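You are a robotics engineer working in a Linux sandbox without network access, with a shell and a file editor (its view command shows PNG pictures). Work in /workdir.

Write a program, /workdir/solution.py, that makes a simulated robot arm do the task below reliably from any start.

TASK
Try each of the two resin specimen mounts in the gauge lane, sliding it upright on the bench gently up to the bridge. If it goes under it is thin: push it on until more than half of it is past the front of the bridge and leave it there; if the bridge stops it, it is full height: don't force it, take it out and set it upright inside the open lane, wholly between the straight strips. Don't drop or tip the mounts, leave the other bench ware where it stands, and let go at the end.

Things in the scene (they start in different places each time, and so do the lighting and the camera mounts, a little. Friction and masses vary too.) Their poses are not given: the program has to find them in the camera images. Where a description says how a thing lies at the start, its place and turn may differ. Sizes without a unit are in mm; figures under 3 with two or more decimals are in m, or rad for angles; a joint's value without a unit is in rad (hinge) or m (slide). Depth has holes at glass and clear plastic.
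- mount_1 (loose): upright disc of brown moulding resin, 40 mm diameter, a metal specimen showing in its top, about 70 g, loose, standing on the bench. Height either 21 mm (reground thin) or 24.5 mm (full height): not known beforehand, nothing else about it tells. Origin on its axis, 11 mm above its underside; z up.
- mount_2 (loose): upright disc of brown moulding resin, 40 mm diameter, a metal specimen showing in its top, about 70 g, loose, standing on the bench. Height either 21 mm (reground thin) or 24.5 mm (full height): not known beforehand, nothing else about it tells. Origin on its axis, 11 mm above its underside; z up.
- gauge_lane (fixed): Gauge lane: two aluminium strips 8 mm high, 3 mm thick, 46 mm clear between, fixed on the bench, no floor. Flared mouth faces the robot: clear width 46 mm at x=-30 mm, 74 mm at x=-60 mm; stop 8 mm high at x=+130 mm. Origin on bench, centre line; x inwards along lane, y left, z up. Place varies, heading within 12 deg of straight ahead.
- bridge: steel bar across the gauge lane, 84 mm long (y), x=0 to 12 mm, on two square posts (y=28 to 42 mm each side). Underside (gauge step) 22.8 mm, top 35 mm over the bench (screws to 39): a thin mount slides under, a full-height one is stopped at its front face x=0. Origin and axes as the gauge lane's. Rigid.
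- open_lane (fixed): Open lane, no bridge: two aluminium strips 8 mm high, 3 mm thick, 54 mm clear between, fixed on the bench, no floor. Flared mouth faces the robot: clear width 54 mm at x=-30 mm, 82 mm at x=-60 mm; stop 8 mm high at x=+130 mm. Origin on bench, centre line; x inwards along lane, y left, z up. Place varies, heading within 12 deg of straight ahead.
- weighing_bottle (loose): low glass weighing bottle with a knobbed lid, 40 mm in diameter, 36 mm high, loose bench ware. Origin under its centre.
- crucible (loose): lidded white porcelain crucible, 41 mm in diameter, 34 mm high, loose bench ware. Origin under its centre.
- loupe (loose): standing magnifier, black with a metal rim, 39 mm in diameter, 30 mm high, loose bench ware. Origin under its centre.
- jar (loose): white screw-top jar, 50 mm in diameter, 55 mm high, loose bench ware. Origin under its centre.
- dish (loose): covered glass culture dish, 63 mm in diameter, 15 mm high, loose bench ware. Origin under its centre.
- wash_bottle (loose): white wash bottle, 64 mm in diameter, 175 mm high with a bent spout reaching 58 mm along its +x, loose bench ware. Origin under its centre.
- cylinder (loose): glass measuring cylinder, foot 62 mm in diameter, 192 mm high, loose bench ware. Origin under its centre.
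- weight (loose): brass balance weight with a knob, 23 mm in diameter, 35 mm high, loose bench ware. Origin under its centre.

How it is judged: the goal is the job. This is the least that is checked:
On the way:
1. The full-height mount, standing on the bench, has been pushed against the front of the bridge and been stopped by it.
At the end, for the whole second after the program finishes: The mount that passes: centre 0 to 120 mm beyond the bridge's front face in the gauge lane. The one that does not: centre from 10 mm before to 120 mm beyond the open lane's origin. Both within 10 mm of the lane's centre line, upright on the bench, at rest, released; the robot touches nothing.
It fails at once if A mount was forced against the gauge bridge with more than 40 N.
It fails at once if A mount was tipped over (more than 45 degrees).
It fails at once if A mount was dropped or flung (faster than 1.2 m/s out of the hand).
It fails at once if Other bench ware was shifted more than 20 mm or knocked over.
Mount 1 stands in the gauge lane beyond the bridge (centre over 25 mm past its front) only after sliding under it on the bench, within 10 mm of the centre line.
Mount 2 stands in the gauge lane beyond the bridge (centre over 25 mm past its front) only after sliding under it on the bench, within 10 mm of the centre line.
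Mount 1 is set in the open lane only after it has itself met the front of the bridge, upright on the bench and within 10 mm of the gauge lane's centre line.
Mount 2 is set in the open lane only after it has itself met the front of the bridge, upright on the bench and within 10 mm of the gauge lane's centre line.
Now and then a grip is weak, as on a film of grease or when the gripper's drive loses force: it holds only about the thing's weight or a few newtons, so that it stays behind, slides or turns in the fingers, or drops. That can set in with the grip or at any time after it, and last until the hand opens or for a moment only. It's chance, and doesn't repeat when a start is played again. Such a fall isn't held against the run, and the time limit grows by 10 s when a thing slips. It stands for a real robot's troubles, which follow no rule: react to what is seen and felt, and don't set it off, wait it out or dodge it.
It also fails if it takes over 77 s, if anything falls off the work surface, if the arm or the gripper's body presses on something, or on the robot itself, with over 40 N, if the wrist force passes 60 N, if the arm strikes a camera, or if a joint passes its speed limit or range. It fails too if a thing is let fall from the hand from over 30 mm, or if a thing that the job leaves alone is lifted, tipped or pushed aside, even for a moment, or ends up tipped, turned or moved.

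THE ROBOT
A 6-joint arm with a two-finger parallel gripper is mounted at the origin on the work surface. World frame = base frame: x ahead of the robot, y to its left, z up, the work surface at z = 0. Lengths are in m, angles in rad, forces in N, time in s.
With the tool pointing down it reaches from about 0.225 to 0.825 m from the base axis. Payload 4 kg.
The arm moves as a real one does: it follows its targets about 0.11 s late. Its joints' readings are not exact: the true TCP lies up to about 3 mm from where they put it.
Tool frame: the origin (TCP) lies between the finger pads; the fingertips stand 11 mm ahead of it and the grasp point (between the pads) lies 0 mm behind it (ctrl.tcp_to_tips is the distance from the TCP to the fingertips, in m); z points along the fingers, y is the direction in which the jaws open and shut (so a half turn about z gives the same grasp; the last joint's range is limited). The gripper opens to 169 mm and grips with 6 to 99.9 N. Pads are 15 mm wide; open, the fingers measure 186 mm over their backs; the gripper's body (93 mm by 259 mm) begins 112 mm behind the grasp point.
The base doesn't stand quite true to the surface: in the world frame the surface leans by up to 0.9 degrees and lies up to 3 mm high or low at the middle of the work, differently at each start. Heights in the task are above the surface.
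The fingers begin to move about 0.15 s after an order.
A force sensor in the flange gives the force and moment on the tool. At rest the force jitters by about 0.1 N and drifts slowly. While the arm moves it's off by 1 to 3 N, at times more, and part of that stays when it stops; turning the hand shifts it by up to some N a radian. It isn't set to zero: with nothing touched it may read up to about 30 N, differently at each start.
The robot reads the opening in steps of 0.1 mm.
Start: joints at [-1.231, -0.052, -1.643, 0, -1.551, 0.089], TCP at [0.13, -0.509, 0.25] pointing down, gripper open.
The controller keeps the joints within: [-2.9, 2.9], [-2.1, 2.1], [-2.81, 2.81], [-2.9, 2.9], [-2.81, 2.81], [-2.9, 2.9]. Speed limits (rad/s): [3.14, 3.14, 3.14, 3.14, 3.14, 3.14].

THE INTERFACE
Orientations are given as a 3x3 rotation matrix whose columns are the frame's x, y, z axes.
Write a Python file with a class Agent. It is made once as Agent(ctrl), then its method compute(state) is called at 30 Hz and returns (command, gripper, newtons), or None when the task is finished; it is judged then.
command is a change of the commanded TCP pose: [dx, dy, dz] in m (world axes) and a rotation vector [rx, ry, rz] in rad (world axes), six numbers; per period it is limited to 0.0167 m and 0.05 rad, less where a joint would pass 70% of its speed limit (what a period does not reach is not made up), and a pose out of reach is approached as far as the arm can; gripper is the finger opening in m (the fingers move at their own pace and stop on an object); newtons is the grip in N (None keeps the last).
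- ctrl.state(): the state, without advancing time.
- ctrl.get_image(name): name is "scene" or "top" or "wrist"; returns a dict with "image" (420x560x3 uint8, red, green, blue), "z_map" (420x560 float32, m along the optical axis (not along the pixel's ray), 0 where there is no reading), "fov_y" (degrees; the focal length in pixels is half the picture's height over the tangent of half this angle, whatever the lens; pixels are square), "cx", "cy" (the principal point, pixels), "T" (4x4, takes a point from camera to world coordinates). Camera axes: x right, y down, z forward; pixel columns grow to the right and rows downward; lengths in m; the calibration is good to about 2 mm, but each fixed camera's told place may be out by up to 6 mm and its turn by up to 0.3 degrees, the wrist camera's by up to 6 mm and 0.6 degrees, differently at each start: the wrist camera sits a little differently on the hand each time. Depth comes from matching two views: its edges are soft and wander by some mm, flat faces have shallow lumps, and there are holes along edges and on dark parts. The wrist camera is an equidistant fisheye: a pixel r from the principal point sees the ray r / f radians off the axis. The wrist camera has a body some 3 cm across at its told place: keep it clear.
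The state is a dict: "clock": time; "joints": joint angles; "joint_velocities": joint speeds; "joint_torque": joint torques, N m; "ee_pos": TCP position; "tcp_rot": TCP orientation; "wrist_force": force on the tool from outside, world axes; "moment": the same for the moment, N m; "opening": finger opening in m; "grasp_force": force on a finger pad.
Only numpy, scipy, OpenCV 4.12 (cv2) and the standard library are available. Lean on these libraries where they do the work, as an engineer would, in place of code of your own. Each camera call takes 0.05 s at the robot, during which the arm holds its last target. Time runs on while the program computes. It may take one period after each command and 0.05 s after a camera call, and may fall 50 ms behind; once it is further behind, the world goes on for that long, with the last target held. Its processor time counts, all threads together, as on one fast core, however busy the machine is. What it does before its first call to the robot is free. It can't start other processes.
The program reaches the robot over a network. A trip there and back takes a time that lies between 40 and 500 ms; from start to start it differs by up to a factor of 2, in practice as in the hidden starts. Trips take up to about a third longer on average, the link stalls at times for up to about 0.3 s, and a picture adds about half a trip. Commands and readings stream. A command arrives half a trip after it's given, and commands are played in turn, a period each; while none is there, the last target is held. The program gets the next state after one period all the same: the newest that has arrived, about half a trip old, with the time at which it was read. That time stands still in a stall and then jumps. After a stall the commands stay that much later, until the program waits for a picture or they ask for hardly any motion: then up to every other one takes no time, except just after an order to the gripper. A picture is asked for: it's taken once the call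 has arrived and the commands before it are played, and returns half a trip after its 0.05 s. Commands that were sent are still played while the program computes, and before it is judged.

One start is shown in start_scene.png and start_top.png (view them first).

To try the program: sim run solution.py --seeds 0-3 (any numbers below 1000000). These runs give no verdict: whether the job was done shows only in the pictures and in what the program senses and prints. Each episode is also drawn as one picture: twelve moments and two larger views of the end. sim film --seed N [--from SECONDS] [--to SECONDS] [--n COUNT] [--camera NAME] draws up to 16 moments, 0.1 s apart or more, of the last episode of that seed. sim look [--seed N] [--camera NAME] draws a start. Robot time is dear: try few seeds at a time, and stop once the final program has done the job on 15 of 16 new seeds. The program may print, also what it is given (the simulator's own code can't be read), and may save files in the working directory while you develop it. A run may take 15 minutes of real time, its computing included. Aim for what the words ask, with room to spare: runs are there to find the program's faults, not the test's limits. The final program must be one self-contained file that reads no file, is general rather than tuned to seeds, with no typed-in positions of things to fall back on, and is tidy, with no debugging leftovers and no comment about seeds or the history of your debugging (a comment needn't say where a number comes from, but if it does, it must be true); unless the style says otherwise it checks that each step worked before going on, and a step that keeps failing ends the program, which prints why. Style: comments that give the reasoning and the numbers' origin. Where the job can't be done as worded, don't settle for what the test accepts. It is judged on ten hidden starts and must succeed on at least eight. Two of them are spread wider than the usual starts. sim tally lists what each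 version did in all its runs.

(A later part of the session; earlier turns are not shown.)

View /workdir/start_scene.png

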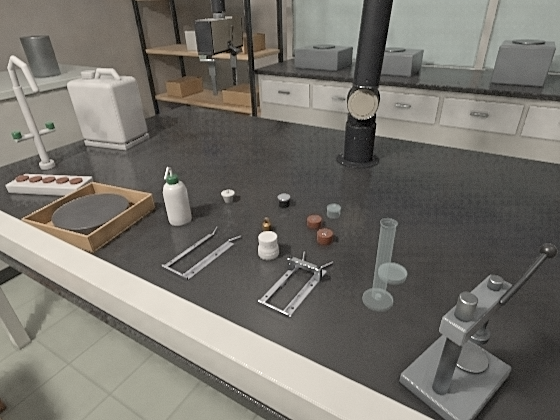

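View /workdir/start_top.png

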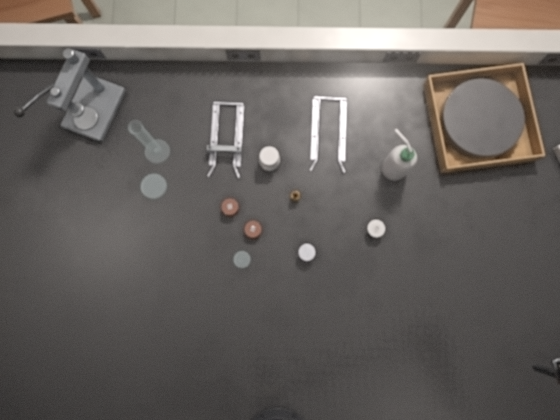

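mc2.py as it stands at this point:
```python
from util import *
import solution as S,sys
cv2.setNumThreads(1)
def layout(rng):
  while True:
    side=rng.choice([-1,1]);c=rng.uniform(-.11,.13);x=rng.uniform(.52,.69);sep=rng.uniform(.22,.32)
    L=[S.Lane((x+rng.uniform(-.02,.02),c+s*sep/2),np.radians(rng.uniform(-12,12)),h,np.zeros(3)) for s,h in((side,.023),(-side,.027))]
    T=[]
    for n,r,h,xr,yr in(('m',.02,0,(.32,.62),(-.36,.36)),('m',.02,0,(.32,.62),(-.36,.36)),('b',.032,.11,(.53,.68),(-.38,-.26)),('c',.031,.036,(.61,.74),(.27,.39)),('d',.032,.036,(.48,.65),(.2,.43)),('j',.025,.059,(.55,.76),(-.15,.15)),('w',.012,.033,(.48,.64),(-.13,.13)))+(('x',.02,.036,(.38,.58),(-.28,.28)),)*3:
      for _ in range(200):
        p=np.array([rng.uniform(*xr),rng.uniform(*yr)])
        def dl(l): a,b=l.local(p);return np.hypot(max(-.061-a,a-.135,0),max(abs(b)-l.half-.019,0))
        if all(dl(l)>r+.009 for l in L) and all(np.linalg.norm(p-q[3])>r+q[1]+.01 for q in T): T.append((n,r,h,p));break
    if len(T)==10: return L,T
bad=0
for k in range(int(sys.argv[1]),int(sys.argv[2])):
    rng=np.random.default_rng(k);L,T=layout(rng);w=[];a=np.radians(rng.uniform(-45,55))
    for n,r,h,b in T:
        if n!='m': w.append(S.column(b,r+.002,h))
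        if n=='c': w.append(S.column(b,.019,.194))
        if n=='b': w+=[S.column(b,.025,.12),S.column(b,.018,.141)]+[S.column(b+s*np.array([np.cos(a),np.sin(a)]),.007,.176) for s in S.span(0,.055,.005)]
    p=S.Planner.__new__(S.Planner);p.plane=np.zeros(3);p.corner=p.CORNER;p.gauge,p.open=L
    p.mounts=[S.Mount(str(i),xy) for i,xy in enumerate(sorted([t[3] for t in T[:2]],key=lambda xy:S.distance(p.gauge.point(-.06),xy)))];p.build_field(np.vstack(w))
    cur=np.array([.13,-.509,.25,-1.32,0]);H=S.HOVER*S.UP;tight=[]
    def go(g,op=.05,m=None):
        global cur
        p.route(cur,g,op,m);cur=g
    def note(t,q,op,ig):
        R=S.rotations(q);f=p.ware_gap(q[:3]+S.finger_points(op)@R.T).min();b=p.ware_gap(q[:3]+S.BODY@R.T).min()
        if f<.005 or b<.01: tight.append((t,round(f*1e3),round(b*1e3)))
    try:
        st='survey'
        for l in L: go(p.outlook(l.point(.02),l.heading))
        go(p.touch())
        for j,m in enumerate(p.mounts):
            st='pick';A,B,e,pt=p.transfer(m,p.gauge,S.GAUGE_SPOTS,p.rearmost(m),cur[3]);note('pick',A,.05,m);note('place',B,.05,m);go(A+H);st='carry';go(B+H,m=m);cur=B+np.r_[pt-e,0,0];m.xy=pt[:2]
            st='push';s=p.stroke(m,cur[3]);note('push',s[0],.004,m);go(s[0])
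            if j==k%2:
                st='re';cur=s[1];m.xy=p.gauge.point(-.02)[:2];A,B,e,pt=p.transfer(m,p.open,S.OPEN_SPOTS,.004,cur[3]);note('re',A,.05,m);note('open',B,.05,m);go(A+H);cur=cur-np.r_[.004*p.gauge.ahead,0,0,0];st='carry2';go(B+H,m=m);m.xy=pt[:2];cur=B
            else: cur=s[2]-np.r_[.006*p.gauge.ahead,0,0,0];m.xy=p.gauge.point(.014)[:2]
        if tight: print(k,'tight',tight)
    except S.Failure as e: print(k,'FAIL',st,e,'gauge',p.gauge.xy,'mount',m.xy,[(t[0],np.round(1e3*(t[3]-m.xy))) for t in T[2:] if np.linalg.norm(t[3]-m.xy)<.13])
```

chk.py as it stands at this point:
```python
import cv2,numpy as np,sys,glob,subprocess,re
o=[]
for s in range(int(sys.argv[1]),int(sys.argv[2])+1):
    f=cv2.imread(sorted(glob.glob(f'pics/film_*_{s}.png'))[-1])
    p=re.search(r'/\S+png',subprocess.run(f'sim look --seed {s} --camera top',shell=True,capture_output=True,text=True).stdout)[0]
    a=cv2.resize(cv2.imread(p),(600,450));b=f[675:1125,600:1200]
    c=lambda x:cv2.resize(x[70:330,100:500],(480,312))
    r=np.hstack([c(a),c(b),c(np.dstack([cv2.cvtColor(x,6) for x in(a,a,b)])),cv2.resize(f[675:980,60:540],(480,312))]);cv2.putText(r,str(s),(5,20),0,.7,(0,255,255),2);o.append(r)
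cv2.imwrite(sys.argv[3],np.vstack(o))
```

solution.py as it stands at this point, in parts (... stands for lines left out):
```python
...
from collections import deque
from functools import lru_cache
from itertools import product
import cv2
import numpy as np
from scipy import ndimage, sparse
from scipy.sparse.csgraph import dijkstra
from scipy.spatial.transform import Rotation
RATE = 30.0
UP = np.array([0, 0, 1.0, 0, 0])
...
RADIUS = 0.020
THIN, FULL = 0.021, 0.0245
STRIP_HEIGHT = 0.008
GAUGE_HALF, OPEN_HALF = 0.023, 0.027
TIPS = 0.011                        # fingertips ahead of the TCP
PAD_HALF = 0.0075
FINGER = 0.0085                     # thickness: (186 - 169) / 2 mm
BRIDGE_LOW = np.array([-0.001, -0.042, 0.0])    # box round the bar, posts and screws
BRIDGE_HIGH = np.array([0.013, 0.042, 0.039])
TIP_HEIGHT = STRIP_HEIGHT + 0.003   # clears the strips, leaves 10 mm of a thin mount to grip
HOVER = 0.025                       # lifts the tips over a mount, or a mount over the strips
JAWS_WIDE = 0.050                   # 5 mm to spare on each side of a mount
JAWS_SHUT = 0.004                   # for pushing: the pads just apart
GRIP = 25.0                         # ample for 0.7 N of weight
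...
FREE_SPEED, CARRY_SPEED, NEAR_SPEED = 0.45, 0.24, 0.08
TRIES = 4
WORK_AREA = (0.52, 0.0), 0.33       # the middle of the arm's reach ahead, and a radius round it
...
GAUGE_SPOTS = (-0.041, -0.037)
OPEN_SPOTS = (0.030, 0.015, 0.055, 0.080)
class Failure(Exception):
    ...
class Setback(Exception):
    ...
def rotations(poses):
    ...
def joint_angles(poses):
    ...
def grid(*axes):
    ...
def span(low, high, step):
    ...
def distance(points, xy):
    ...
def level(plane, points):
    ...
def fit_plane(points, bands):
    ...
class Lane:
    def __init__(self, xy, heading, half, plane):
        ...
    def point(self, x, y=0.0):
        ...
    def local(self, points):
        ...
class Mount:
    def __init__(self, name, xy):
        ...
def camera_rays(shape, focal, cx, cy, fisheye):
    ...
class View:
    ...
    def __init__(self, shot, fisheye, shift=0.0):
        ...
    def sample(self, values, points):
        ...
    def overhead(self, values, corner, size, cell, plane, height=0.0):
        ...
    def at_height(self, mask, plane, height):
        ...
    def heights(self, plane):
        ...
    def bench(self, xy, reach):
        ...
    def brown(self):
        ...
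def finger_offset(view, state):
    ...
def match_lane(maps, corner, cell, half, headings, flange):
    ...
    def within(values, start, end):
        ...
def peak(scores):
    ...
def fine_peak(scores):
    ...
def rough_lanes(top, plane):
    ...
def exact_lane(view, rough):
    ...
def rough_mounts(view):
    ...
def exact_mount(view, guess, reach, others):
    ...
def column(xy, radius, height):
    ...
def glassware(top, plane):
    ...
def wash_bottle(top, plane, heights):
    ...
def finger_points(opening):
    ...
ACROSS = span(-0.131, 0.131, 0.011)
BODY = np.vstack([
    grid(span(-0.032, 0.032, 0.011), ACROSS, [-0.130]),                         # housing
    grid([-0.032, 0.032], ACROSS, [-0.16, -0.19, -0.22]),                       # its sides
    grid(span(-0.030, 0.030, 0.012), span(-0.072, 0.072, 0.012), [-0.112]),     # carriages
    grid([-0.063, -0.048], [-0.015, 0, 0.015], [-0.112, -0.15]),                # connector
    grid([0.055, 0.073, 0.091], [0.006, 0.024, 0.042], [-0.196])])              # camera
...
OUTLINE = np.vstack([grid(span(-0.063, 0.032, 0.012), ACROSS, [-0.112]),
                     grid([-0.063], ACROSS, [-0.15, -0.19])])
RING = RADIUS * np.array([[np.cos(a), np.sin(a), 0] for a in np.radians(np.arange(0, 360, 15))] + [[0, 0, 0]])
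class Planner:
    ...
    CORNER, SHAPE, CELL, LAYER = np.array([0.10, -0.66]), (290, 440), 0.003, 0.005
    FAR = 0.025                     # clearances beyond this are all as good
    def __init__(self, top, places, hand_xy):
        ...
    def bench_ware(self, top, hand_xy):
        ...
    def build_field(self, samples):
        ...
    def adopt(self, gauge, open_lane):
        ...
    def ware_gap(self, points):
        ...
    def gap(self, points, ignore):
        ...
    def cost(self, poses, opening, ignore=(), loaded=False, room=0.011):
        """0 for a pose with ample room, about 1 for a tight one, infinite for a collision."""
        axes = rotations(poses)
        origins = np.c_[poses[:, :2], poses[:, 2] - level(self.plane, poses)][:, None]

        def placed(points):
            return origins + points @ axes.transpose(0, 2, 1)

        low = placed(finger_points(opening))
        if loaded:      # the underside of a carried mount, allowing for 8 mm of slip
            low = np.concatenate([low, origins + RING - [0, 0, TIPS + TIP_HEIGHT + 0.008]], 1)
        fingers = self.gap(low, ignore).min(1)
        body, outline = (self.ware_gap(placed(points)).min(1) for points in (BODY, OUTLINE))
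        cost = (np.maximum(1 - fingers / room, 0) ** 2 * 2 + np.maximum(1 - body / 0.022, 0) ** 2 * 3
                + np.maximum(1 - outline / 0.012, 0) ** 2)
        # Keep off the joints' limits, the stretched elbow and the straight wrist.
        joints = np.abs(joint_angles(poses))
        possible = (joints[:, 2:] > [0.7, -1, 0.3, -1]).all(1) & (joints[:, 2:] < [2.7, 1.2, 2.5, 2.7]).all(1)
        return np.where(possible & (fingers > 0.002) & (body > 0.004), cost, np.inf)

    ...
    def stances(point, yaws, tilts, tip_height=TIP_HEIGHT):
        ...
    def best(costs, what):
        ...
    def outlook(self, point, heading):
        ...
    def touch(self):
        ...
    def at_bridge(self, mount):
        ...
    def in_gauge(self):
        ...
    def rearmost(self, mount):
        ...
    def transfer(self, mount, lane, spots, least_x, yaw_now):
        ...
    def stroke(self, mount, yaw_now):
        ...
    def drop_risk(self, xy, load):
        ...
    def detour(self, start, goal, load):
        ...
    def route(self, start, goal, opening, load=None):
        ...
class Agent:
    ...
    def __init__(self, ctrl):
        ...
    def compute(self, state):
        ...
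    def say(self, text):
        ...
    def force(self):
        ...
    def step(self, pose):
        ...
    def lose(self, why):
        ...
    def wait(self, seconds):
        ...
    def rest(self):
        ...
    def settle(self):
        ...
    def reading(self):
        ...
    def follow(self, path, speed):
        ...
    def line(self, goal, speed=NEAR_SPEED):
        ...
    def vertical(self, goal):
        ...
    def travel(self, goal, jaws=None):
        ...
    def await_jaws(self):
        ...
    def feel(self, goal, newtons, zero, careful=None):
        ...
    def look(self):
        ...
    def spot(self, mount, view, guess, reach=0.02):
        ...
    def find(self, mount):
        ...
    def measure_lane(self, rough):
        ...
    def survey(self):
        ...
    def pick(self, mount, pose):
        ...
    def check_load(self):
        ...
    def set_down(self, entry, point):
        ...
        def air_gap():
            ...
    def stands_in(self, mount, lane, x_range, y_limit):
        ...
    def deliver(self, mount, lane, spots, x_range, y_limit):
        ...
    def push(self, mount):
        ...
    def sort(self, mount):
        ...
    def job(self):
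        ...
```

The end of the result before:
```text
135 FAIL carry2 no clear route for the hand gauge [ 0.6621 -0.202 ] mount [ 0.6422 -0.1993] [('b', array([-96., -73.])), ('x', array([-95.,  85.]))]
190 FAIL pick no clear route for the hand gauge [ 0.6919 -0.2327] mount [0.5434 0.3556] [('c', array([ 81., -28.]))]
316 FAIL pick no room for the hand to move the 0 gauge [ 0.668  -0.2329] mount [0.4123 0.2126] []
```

```bash
cd /workdir; sed 's/    except S.Failure as e: print(k/    except S.Failure as e: print(cur,A if "A" in dir() else 0,B if "B" in dir() else 0,[(t[0],np.round(1e3*np.array(p.gauge.local(t[3])))) for t in T if np.linalg.norm(t[3]-p.gauge.xy)<.2],np.degrees(a-p.gauge.heading),S.joint_angles(np.linspace(cur,(B if st=="carry2" else A)+H,6)).round(2) if k!=316 else 0,sep="\\n");print(k/' mc2.py > mc3.py; for k in 135 190 316; do python3 mc3.py $k $((k+1)); done
```

```text
[ 0.6372 -0.1987  0.0491 -0.1322 -0.4189]
[ 0.6412 -0.1992  0.0241 -0.1322 -0.4189]
[ 0.7219  0.1168  0.0241  0.0014 -0.4189]
[('m', array([-168.,  -62.])), ('b', array([-105.,  -85.])), ('j', array([-30., 143.])), ('x', array([-125.,   72.]))]
18.53520343924915
[[-0.21  0.79 -1.01 -0.03 -1.76 -0.08]
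 [-0.13  0.8  -1.   -0.01 -1.76 -0.02]
 [-0.05  0.82 -0.97  0.01 -1.77  0.03]
 [ 0.03  0.86 -0.91  0.04 -1.8   0.09]
 [ 0.11  0.92 -0.81  0.06 -1.83  0.14]
 [ 0.19  1.   -0.68  0.08 -1.88  0.19]]
135 FAIL carry2 no clear route for the hand gauge [ 0.6621 -0.202 ] mount [ 0.6422 -0.1993] [('b', array([-96., -73.])), ('x', array([-95.,  85.]))]
[ 0.725   0.0475  0.0241 -0.1595 -0.4189]
[ 0.5424  0.3564  0.0233 -0.6223  0.2094]
[ 0.6504 -0.2387  0.0233 -0.6223  0.2094]
[('b', array([-81., -99.])), ('j', array([ 29., 101.])), ('x', array([-192.,   16.]))]
22.730993981890148
[[ 0.08  0.99 -0.74  0.1  -1.82  0.24]
 [ 0.16  0.74 -1.1   0.12 -1.57  0.4 ]
 [ 0.27  0.54 -1.35  0.1  -1.38  0.59]
 [ 0.41  0.4  -1.53  0.03 -1.24  0.84]
 [ 0.59  0.31 -1.63 -0.08 -1.16  1.15]
 [ 0.77  0.3  -1.66 -0.23 -1.16  1.48]]
190 FAIL pick no clear route for the hand gauge [ 0.6919 -0.2327] mount [0.5434 0.3556] [('c', array([ 81., -28.]))]
[0.6791 0.0389 0.011  0.1623 0.    ]
0
0
[('b', array([-105.,  -18.]))]
5.592722022238989
0
316 FAIL pick no room for the hand to move the 0 gauge [ 0.668  -0.2329] mount [0.4123 0.2126] []
```

```bash
cd /workdir; python3 - <<'E'
s=open('solution.py').read()
a="""        possible = (joints[:, 2:] > [0.7,"""
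assert a in s
s=s.replace(a,"""        cost += 2 * np.maximum(0.9 - joints[:, 2], 0)
        possible = (joints[:, 2:] > [0.5,""")
open('solution.py','w').write(s)
E
for k in 135 190; do python3 mc2.py $k $((k+1)); done; awk 'length>120' solution.py; md5sum solution.py; sim run solution.py --seeds 300-307 | grep -v -E 'drawn|lanes measured' | tee f3.txt
sed -i 's/    a=cv2.resize(cv2.imread(p),(600,450));b=f\[675:1125,600:1200\]/    a=cv2.resize(cv2.imread(p),(600,450));b=f[675:1125,600:1200]/' chk.py
python3 - <<'E'
s=open('/workdir/chk.py').read()
s=s.replace("c(np.dstack([cv2.cvtColor(x,6) for x in(a,a,b)]))","cv2.resize(np.uint8(np.clip(3*cv2.absdiff(f[0:225,0:300],f[450:675,900:1200]).astype(int),0,255))[70:187,70:250],(480,312))")
open('/workdir/chk.py','w').write(s)
E
python3 chk.py 300 303 m.png; python3 chk.py 304 307 m2.png
```

View /workdir/m.png

View /workdir/m2.png

```text
62f4dead0b5515b2833e1b5053ec9b0a  solution.py
seed 300: ran (54.01 s, 1.04 s of it while the program computed)
  peaks (forces smoothed over 0.04 s; joint_speed as a share of its limit): {'wrist_N': 12.47, 'joint_speed': 0.42}
  printed:
     23.7 s  first mount: pushed to x = -19.2, y = -0.6 mm with 10.2 N at the end
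     33.5 s  first mount is full height and stands in the open lane at x = 32.6, y = -0.1 mm
     51.4 s  second mount: pushed to x = 13.6, y = 0.6 mm with 0.7 N at the end
     51.4 s  second mount is thin and stays under the bridge
     51.4 s  done
seed 301: ran (54.14 s, 1.01 s of it while the program computed)
  peaks (forces smoothed over 0.04 s; joint_speed as a share of its limit): {'wrist_N': 14.46, 'joint_speed': 0.43}
  printed:
     25.2 s  first mount: pushed to x = 13.6, y = 0.2 mm with 0.7 N at the end
     25.2 s  first mount is thin and stays under the bridge
     40.9 s  second mount: pushed to x = -19.1, y = 0.2 mm with 10.9 N at the end
     51.5 s  second mount is full height and stands in the open lane at x = 30.9, y = -0.0 mm
     51.5 s  done
seed 302: ran (55.02 s, 1.2 s of it while the program computed)
  peaks (forces smoothed over 0.04 s; joint_speed as a share of its limit): {'wrist_N': 18.22, 'joint_speed': 0.3}
  printed:
     23.6 s  first mount: pushed to x = -18.9, y = -0.3 mm with 11.0 N at the end
     35.7 s  first mount is full height and stands in the open lane at x = 30.3, y = 0.6 mm
     52.4 s  second mount: pushed to x = 13.8, y = -0.0 mm with 0.4 N at the end
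     52.4 s  second mount is thin and stays under the bridge
     52.4 s  done
seed 303: ran (58.12 s, 1.2 s of it while the program computed)
  peaks (forces smoothed over 0.04 s; joint_speed as a share of its limit): {'wrist_N': 15.64, 'joint_speed': 0.38}
  printed:
     26.4 s  first mount: pushed to x = 12.2, y = 0.3 mm with 0.6 N at the end
     26.4 s  first mount is thin and stays under the bridge
     42.5 s  second mount: pushed to x = -21.2, y = 0.9 mm with 10.6 N at the end
     55.5 s  second mount is full height and stands in the open lane at x = 30.4, y = -0.1 mm
     55.5 s  done
seed 304: ran (54.57 s, 0.72 s of it while the program computed)
  peaks (forces smoothed over 0.04 s; joint_speed as a share of its limit): {'wrist_N': 15.69, 'joint_speed': 0.38}
  printed:
     24.5 s  first mount: pushed to x = -19.3, y = -0.4 mm with 10.9 N at the end
     36.1 s  first mount is full height and stands in the open lane at x = 31.3, y = -0.4 mm
     52.0 s  second mount: pushed to x = 13.6, y = -0.7 mm with 0.2 N at the end
     52.0 s  second mount is thin and stays under the bridge
     52.0 s  done
seed 305: ran (56.86 s, 0.53 s of it while the program computed)
  peaks (forces smoothed over 0.04 s; joint_speed as a share of its limit): {'wrist_N': 17.87, 'joint_speed': 0.33}
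  printed:
     24.8 s  first mount: pushed to x = -19.0, y = 0.2 mm with 11.4 N at the end
     36.6 s  first mount is full height and stands in the open lane at x = 30.9, y = -0.2 mm
     54.2 s  second mount: pushed to x = 13.6, y = 0.0 mm with 0.8 N at the end
     54.2 s  second mount is thin and stays under the bridge
     54.2 s  done
seed 306: ran (55.83 s, 1.44 s of it while the program computed)
  peaks (forces smoothed over 0.04 s; joint_speed as a share of its limit): {'wrist_N': 14.59, 'joint_speed': 0.38}
  printed:
     24.9 s  first mount: pushed to x = 13.6, y = -0.2 mm with 0.4 N at the end
     24.9 s  first mount is thin and stays under the bridge
     42.0 s  second mount: pushed to x = -18.5, y = -0.7 mm with 10.1 N at the end
     53.3 s  second mount is full height and stands in the open lane at x = 31.5, y = -0.6 mm
     53.3 s  done
seed 307: ran (61.8 s, 1.66 s of it while the program computed)
  peaks (forces smoothed over 0.04 s; joint_speed as a share of its limit): {'wrist_N': 16.96, 'joint_speed': 0.34}
  printed:
     27.9 s  first mount: pushed to x = 13.8, y = 0.2 mm with 0.6 N at the end
     27.9 s  first mount is thin and stays under the bridge
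     46.8 s  second mount: pushed to x = -18.7, y = 0.2 mm with 12.1 N at the end
     59.1 s  second mount is full height and stands in the open lane at x = 30.6, y = -0.3 mm
     59.1 s  done
8 run
```

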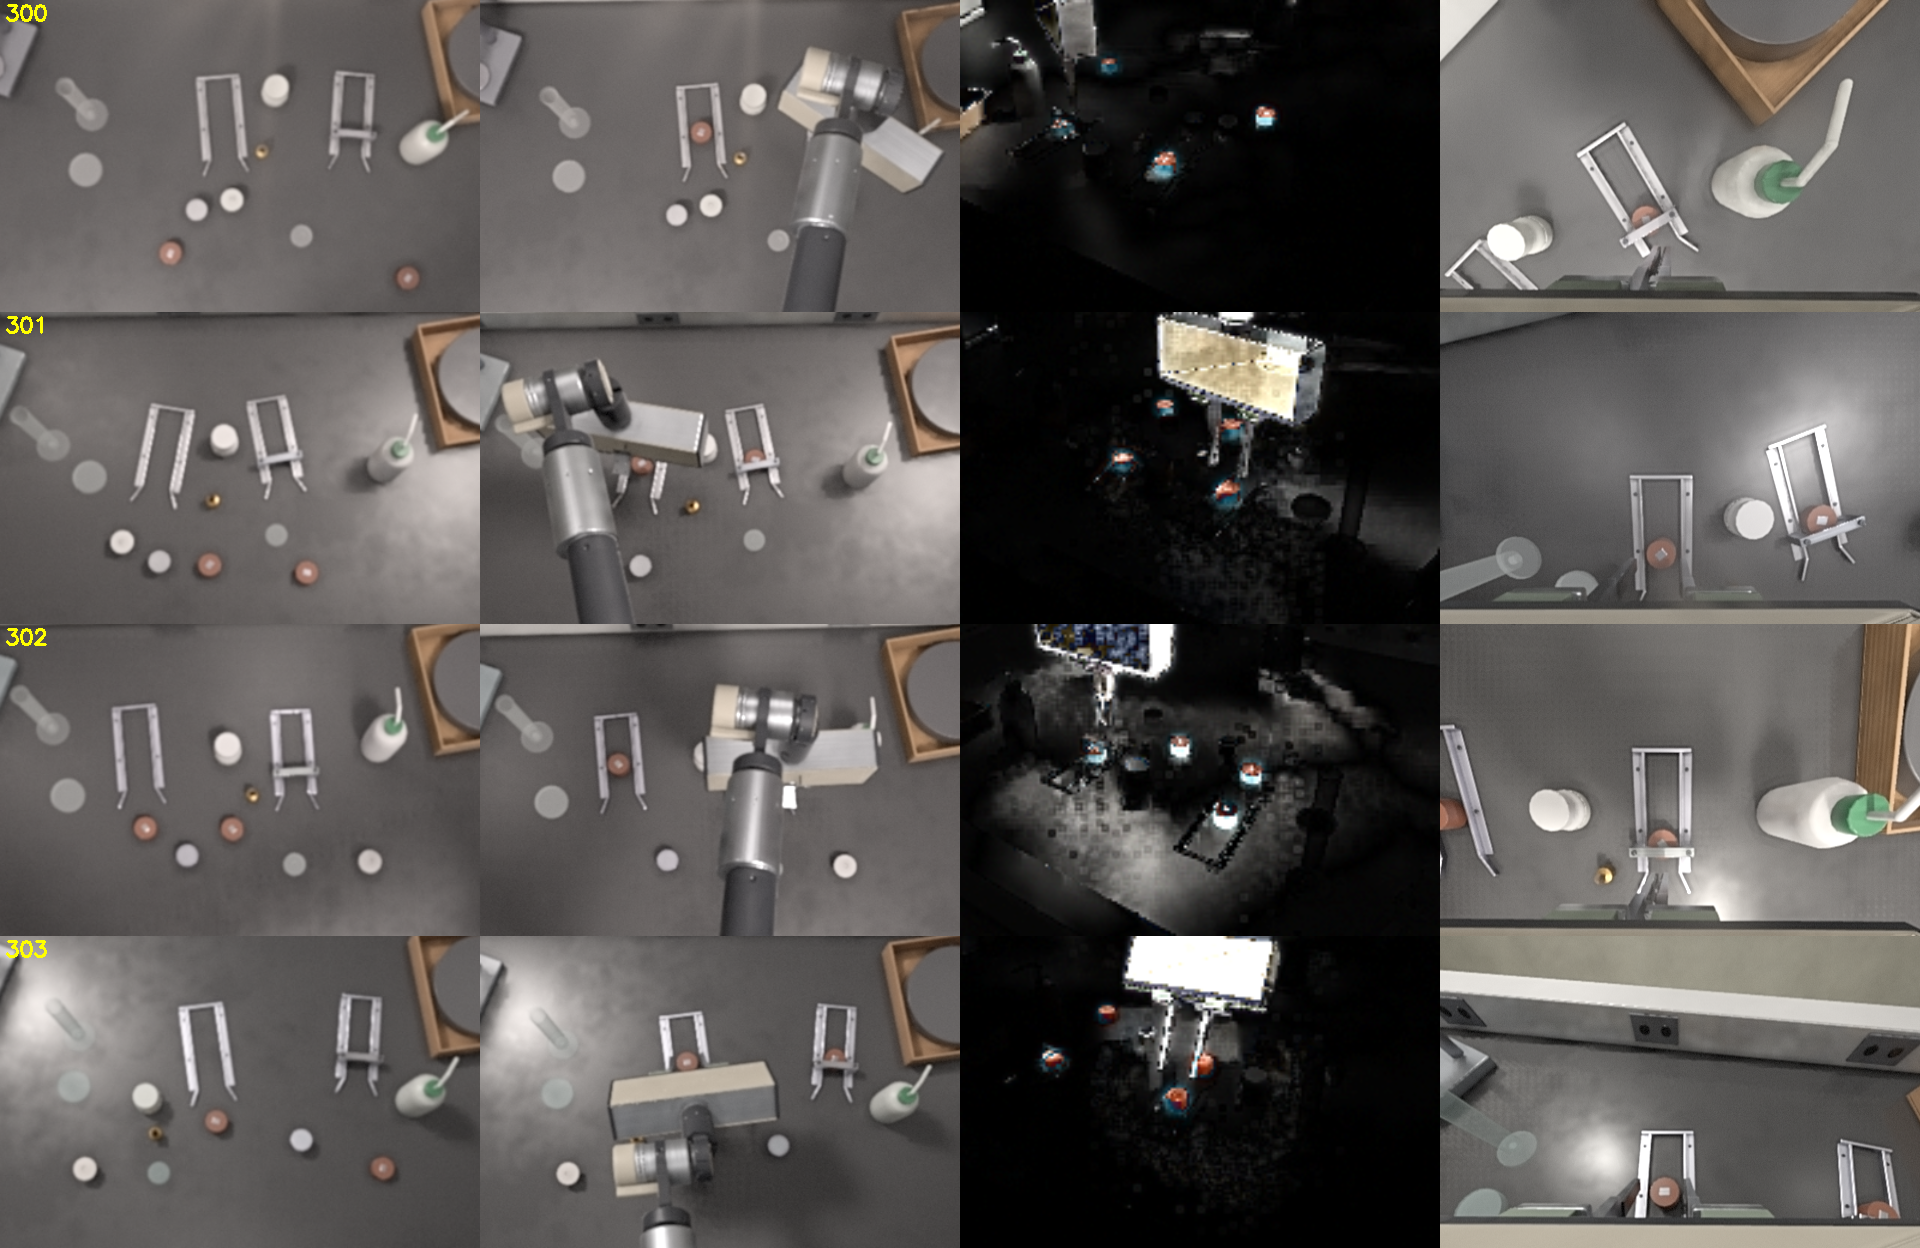

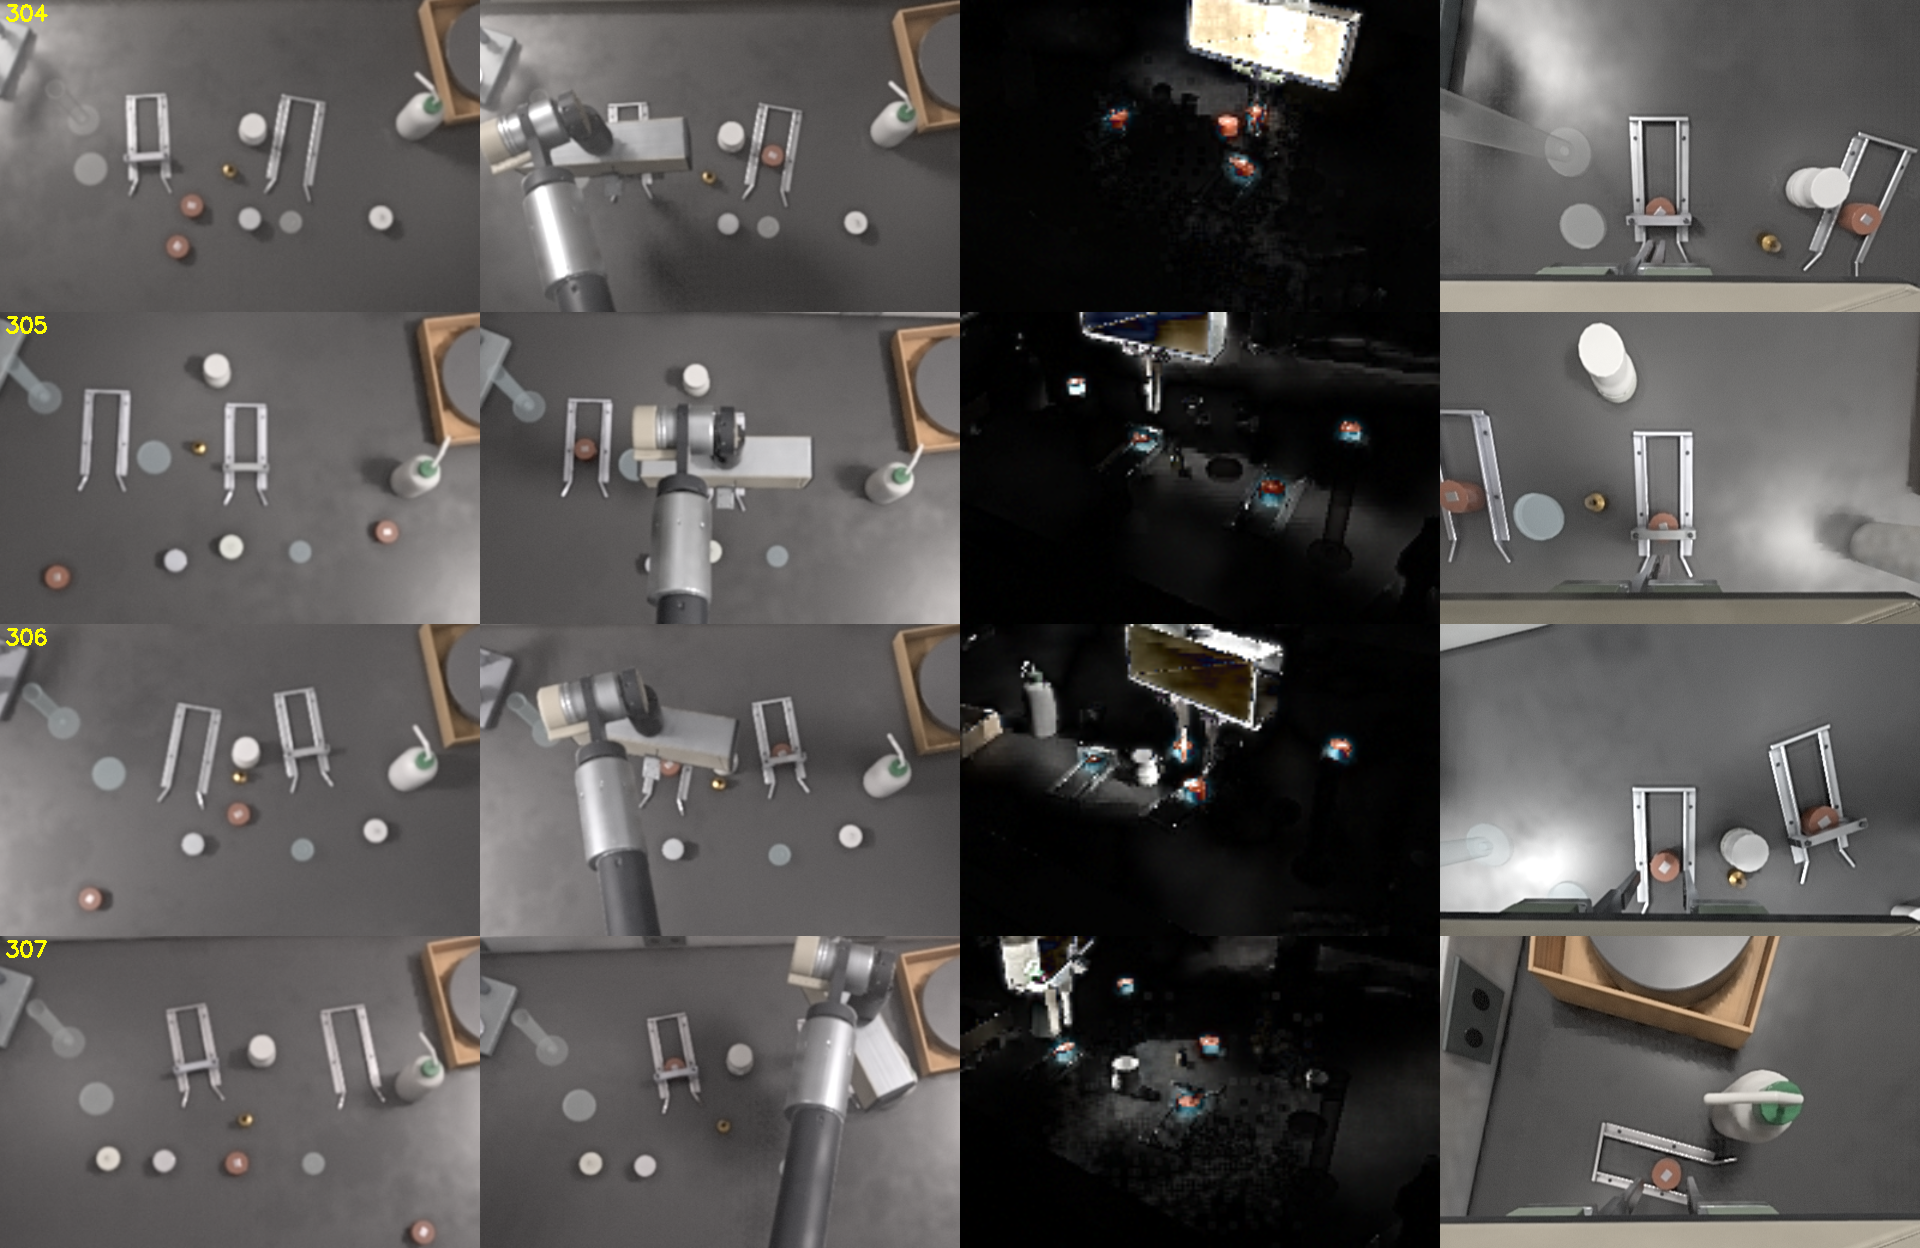

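```bash
cd /workdir; sim run solution.py --seeds 308-315 | grep -v -E 'drawn|lanes measured' | tee f4.txt; python3 chk.py 308 311 m.png; python3 chk.py 312 315 m2.png; md5sum solution.py; sim tally
```

View /workdir/m.png

View /workdir/m2.png

```text
seed 308: ran (61.05 s, 1.33 s of it while the program computed)
  peaks (forces smoothed over 0.04 s; joint_speed as a share of its limit): {'wrist_N': 13.26, 'joint_speed': 0.43}
  printed:
     25.3 s  first mount: pushed to x = -21.2, y = 0.6 mm with 10.2 N at the end
     37.7 s  first mount is full height and stands in the open lane at x = 31.7, y = -0.5 mm
     58.4 s  second mount: pushed to x = 13.1, y = 0.3 mm with 0.2 N at the end
     58.4 s  second mount is thin and stays under the bridge
     58.4 s  done
seed 309: ran (55.58 s, 1.18 s of it while the program computed)
  peaks (forces smoothed over 0.04 s; joint_speed as a share of its limit): {'wrist_N': 14.89, 'joint_speed': 0.37}
  printed:
     24.9 s  first mount: pushed to x = -18.1, y = -0.6 mm with 10.7 N at the end
     35.7 s  first mount is full height and stands in the open lane at x = 31.5, y = 0.0 mm
     52.8 s  second mount: pushed to x = 13.2, y = -0.3 mm with 0.5 N at the end
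     52.8 s  second mount is thin and stays under the bridge
     52.8 s  done
seed 310: ran (55.8 s, 1.48 s of it while the program computed)
  peaks (forces smoothed over 0.04 s; joint_speed as a share of its limit): {'wrist_N': 15.78, 'joint_speed': 0.4}
  printed:
     25.2 s  first mount: pushed to x = -19.4, y = 1.1 mm with 11.4 N at the end
     35.8 s  first mount is full height and stands in the open lane at x = 31.2, y = -1.1 mm
     53.2 s  second mount: pushed to x = 13.6, y = 0.6 mm with 0.6 N at the end
     53.2 s  second mount is thin and stays under the bridge
     53.2 s  done
seed 311: ran (54.17 s, 1.44 s of it while the program computed)
  peaks (forces smoothed over 0.04 s; joint_speed as a share of its limit): {'wrist_N': 12.27, 'joint_speed': 0.34}
  printed:
     23.6 s  first mount: pushed to x = -19.0, y = 0.1 mm with 10.0 N at the end
     35.0 s  first mount is full height and stands in the open lane at x = 30.9, y = -0.4 mm
     51.6 s  second mount: pushed to x = 13.6, y = 0.2 mm with 0.6 N at the end
     51.6 s  second mount is thin and stays under the bridge
     51.6 s  done
seed 312: ran (61.09 s, 0.9 s of it while the program computed)
  peaks (forces smoothed over 0.04 s; joint_speed as a share of its limit): {'wrist_N': 16.53, 'joint_speed': 0.37}
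  printed:
     25.4 s  first mount: pushed to x = 13.3, y = 0.5 mm with 0.5 N at the end
     25.4 s  first mount is thin and stays under the bridge
     30.2 s  second mount: it slipped out of the fingers
     46.1 s  second mount: pushed to x = -19.4, y = 1.3 mm with 12.3 N at the end
     58.5 s  second mount is full height and stands in the open lane at x = 30.4, y = 0.6 mm
     58.5 s  done
seed 313: ran (55.48 s, 0.89 s of it while the program computed)
  peaks (forces smoothed over 0.04 s; joint_speed as a share of its limit): {'wrist_N': 14.76, 'joint_speed': 0.39}
  printed:
     25.2 s  first mount: pushed to x = 13.9, y = 0.4 mm with 0.3 N at the end
     25.2 s  first mount is thin and stays under the bridge
     41.0 s  second mount: pushed to x = -18.8, y = 0.3 mm with 11.2 N at the end
     52.9 s  second mount is full height and stands in the open lane at x = 30.2, y = -0.3 mm
     52.9 s  done
seed 314: ran (58.9 s, 1.2 s of it while the program computed)
  peaks (forces smoothed over 0.04 s; joint_speed as a share of its limit): {'wrist_N': 13.79, 'joint_speed': 0.44}
  printed:
     26.2 s  first mount: pushed to x = 12.9, y = -0.5 mm with 0.6 N at the end
     26.2 s  first mount is thin and stays under the bridge
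     43.4 s  second mount: pushed to x = -20.4, y = -2.6 mm with 10.8 N at the end
     56.2 s  second mount is full height and stands in the open lane at x = 32.2, y = 0.4 mm
     56.2 s  done
seed 315: ran (55.71 s, 1.14 s of it while the program computed)
  peaks (forces smoothed over 0.04 s; joint_speed as a share of its limit): {'wrist_N': 12.53, 'joint_speed': 0.56}
  printed:
     24.4 s  first mount: pushed to x = -18.3, y = -0.3 mm with 10.6 N at the end
     36.3 s  first mount is full height and stands in the open lane at x = 30.9, y = -1.1 mm
     53.2 s  second mount: pushed to x = 13.5, y = -0.4 mm with 0.5 N at the end
     53.2 s  second mount is thin and stays under the bridge
     53.2 s  done
8 run
62f4dead0b5515b2833e1b5053ec9b0a  solution.py
version 1, grab.py: 24 runs, on seeds 0-23; peak wrist force 0 N, highest fall 0 mm, largest shift of a thing to be left alone 0 mm
version 2, probe.py: 1 runs, on seeds 3; peak wrist force 15 N, highest fall 0 mm, largest shift of a thing to be left alone 0 mm
version 3, dev.py: 3 runs, on seeds 3,5,19; peak wrist force 18 N, highest fall 10 mm, largest shift of a thing to be left alone 0 mm
version 4, dev.py: 4 runs, on seeds 100-103; peak wrist force 17 N, highest fall 0 mm, largest shift of a thing to be left alone 0 mm
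version 5, inj.py: 1 runs, on seeds 2; peak wrist force 26 N, highest fall 51 mm, largest shift of a thing to be left alone 0 mm
version 6, solution.py: 10 runs, on seeds 200-209; peak wrist force 22 N, highest fall 1 mm, largest shift of a thing to be left alone 0 mm
version 7, dev.py: 1 runs, on seeds 205; peak wrist force 12 N, highest fall 0 mm, largest shift of a thing to be left alone 0 mm
version 8, solution.py as it stands: 16 runs, on seeds 300-315; peak wrist force 18 N, highest fall 0 mm, largest shift of a thing to be left alone 0 mm
```

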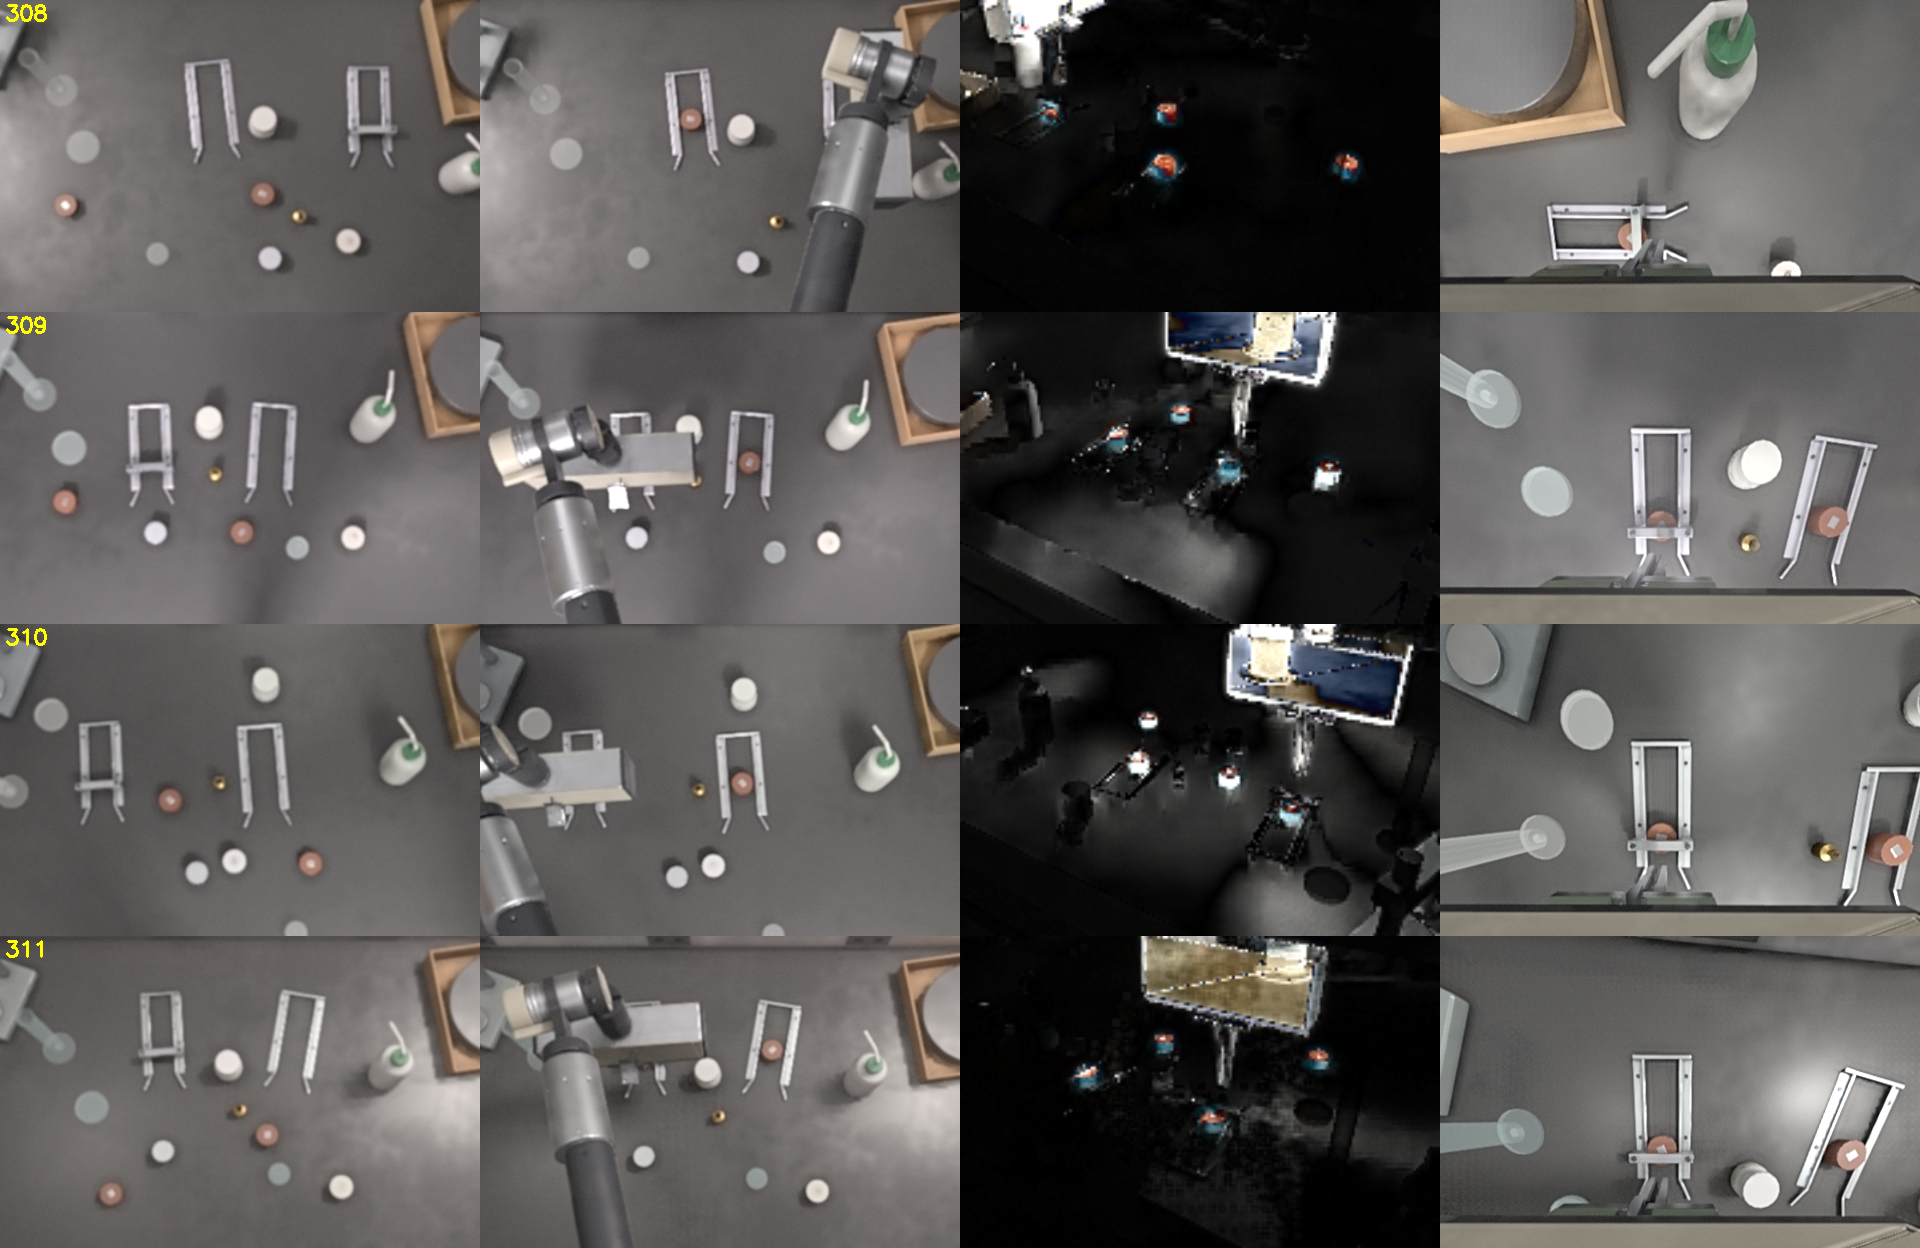

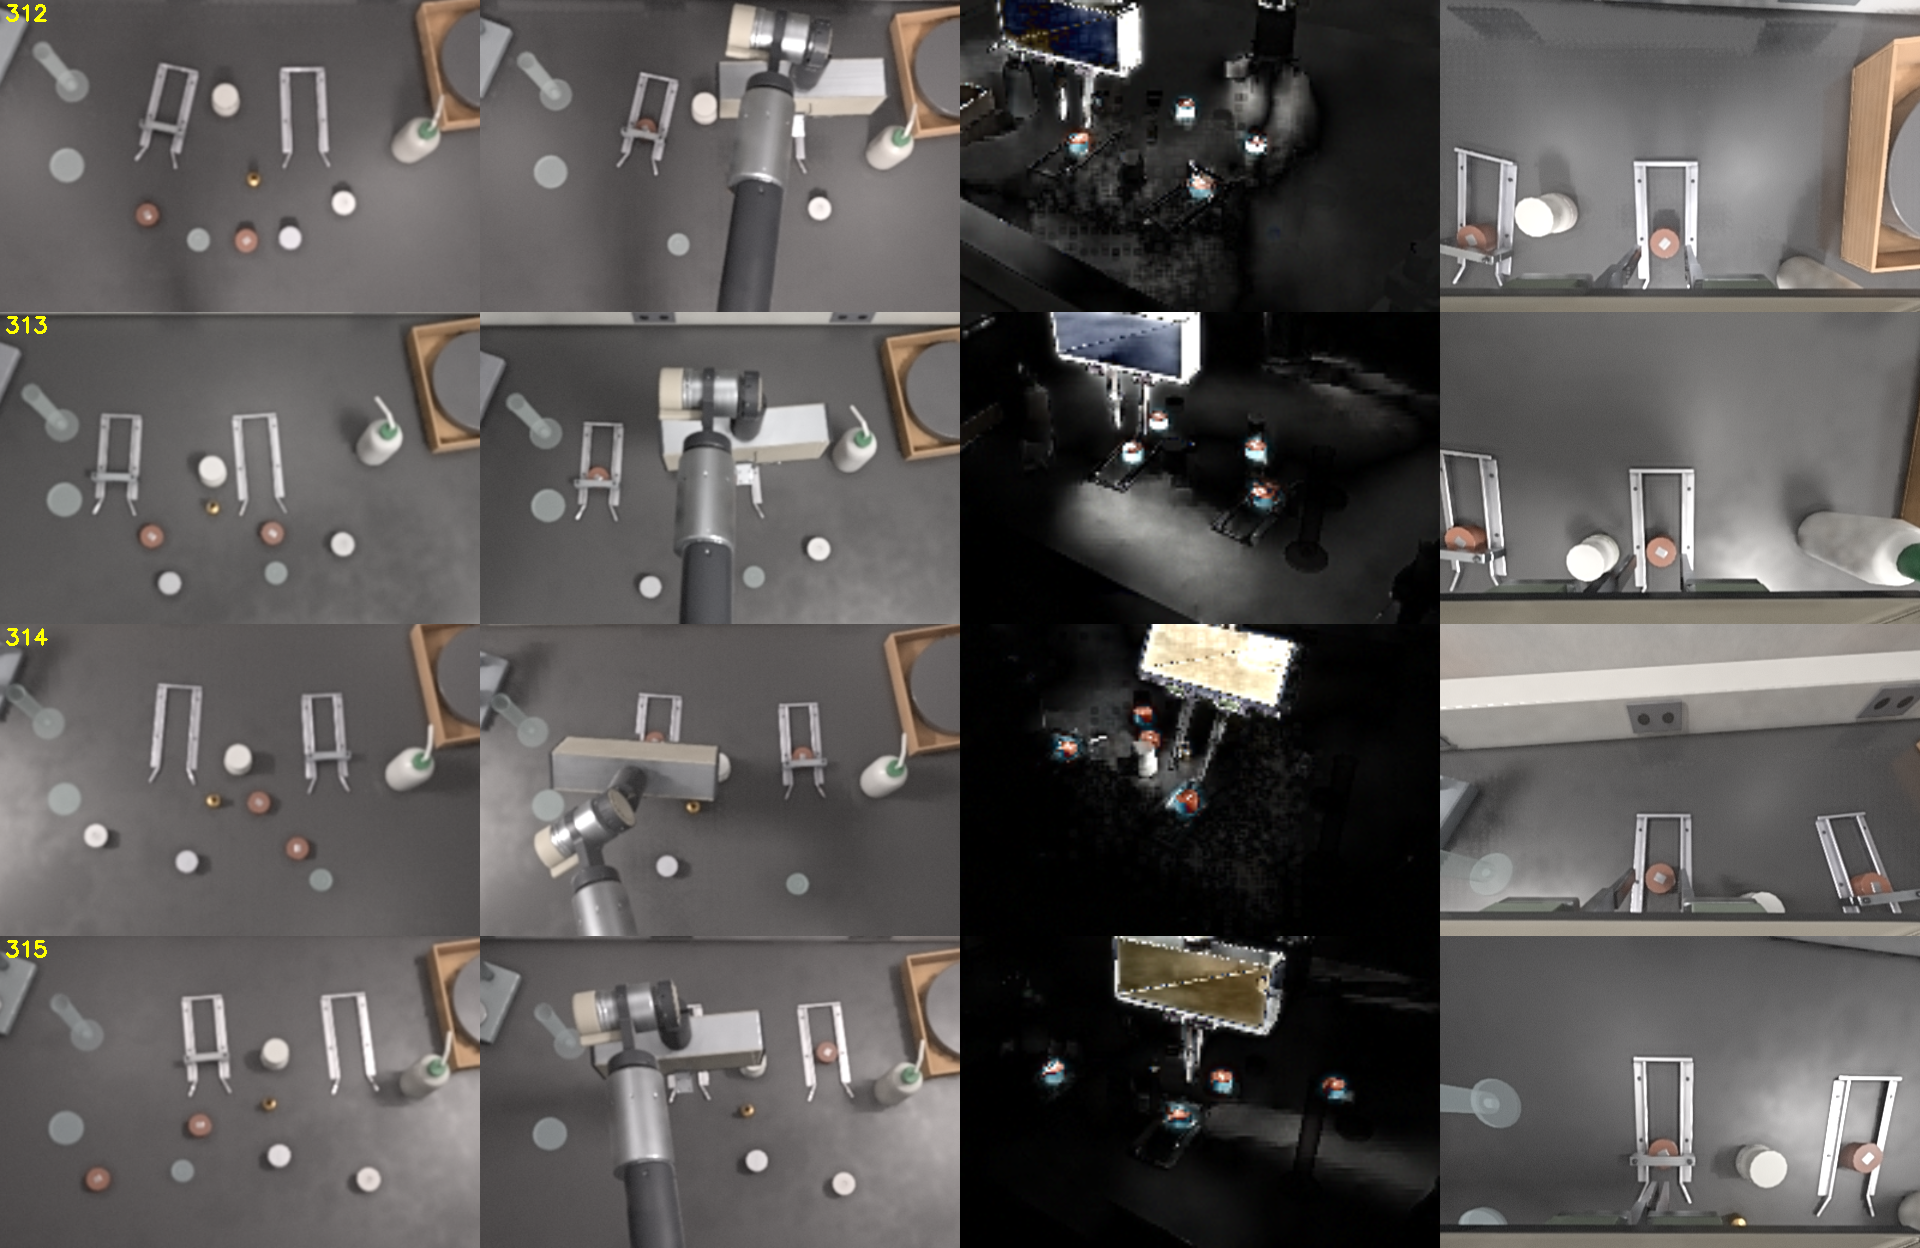

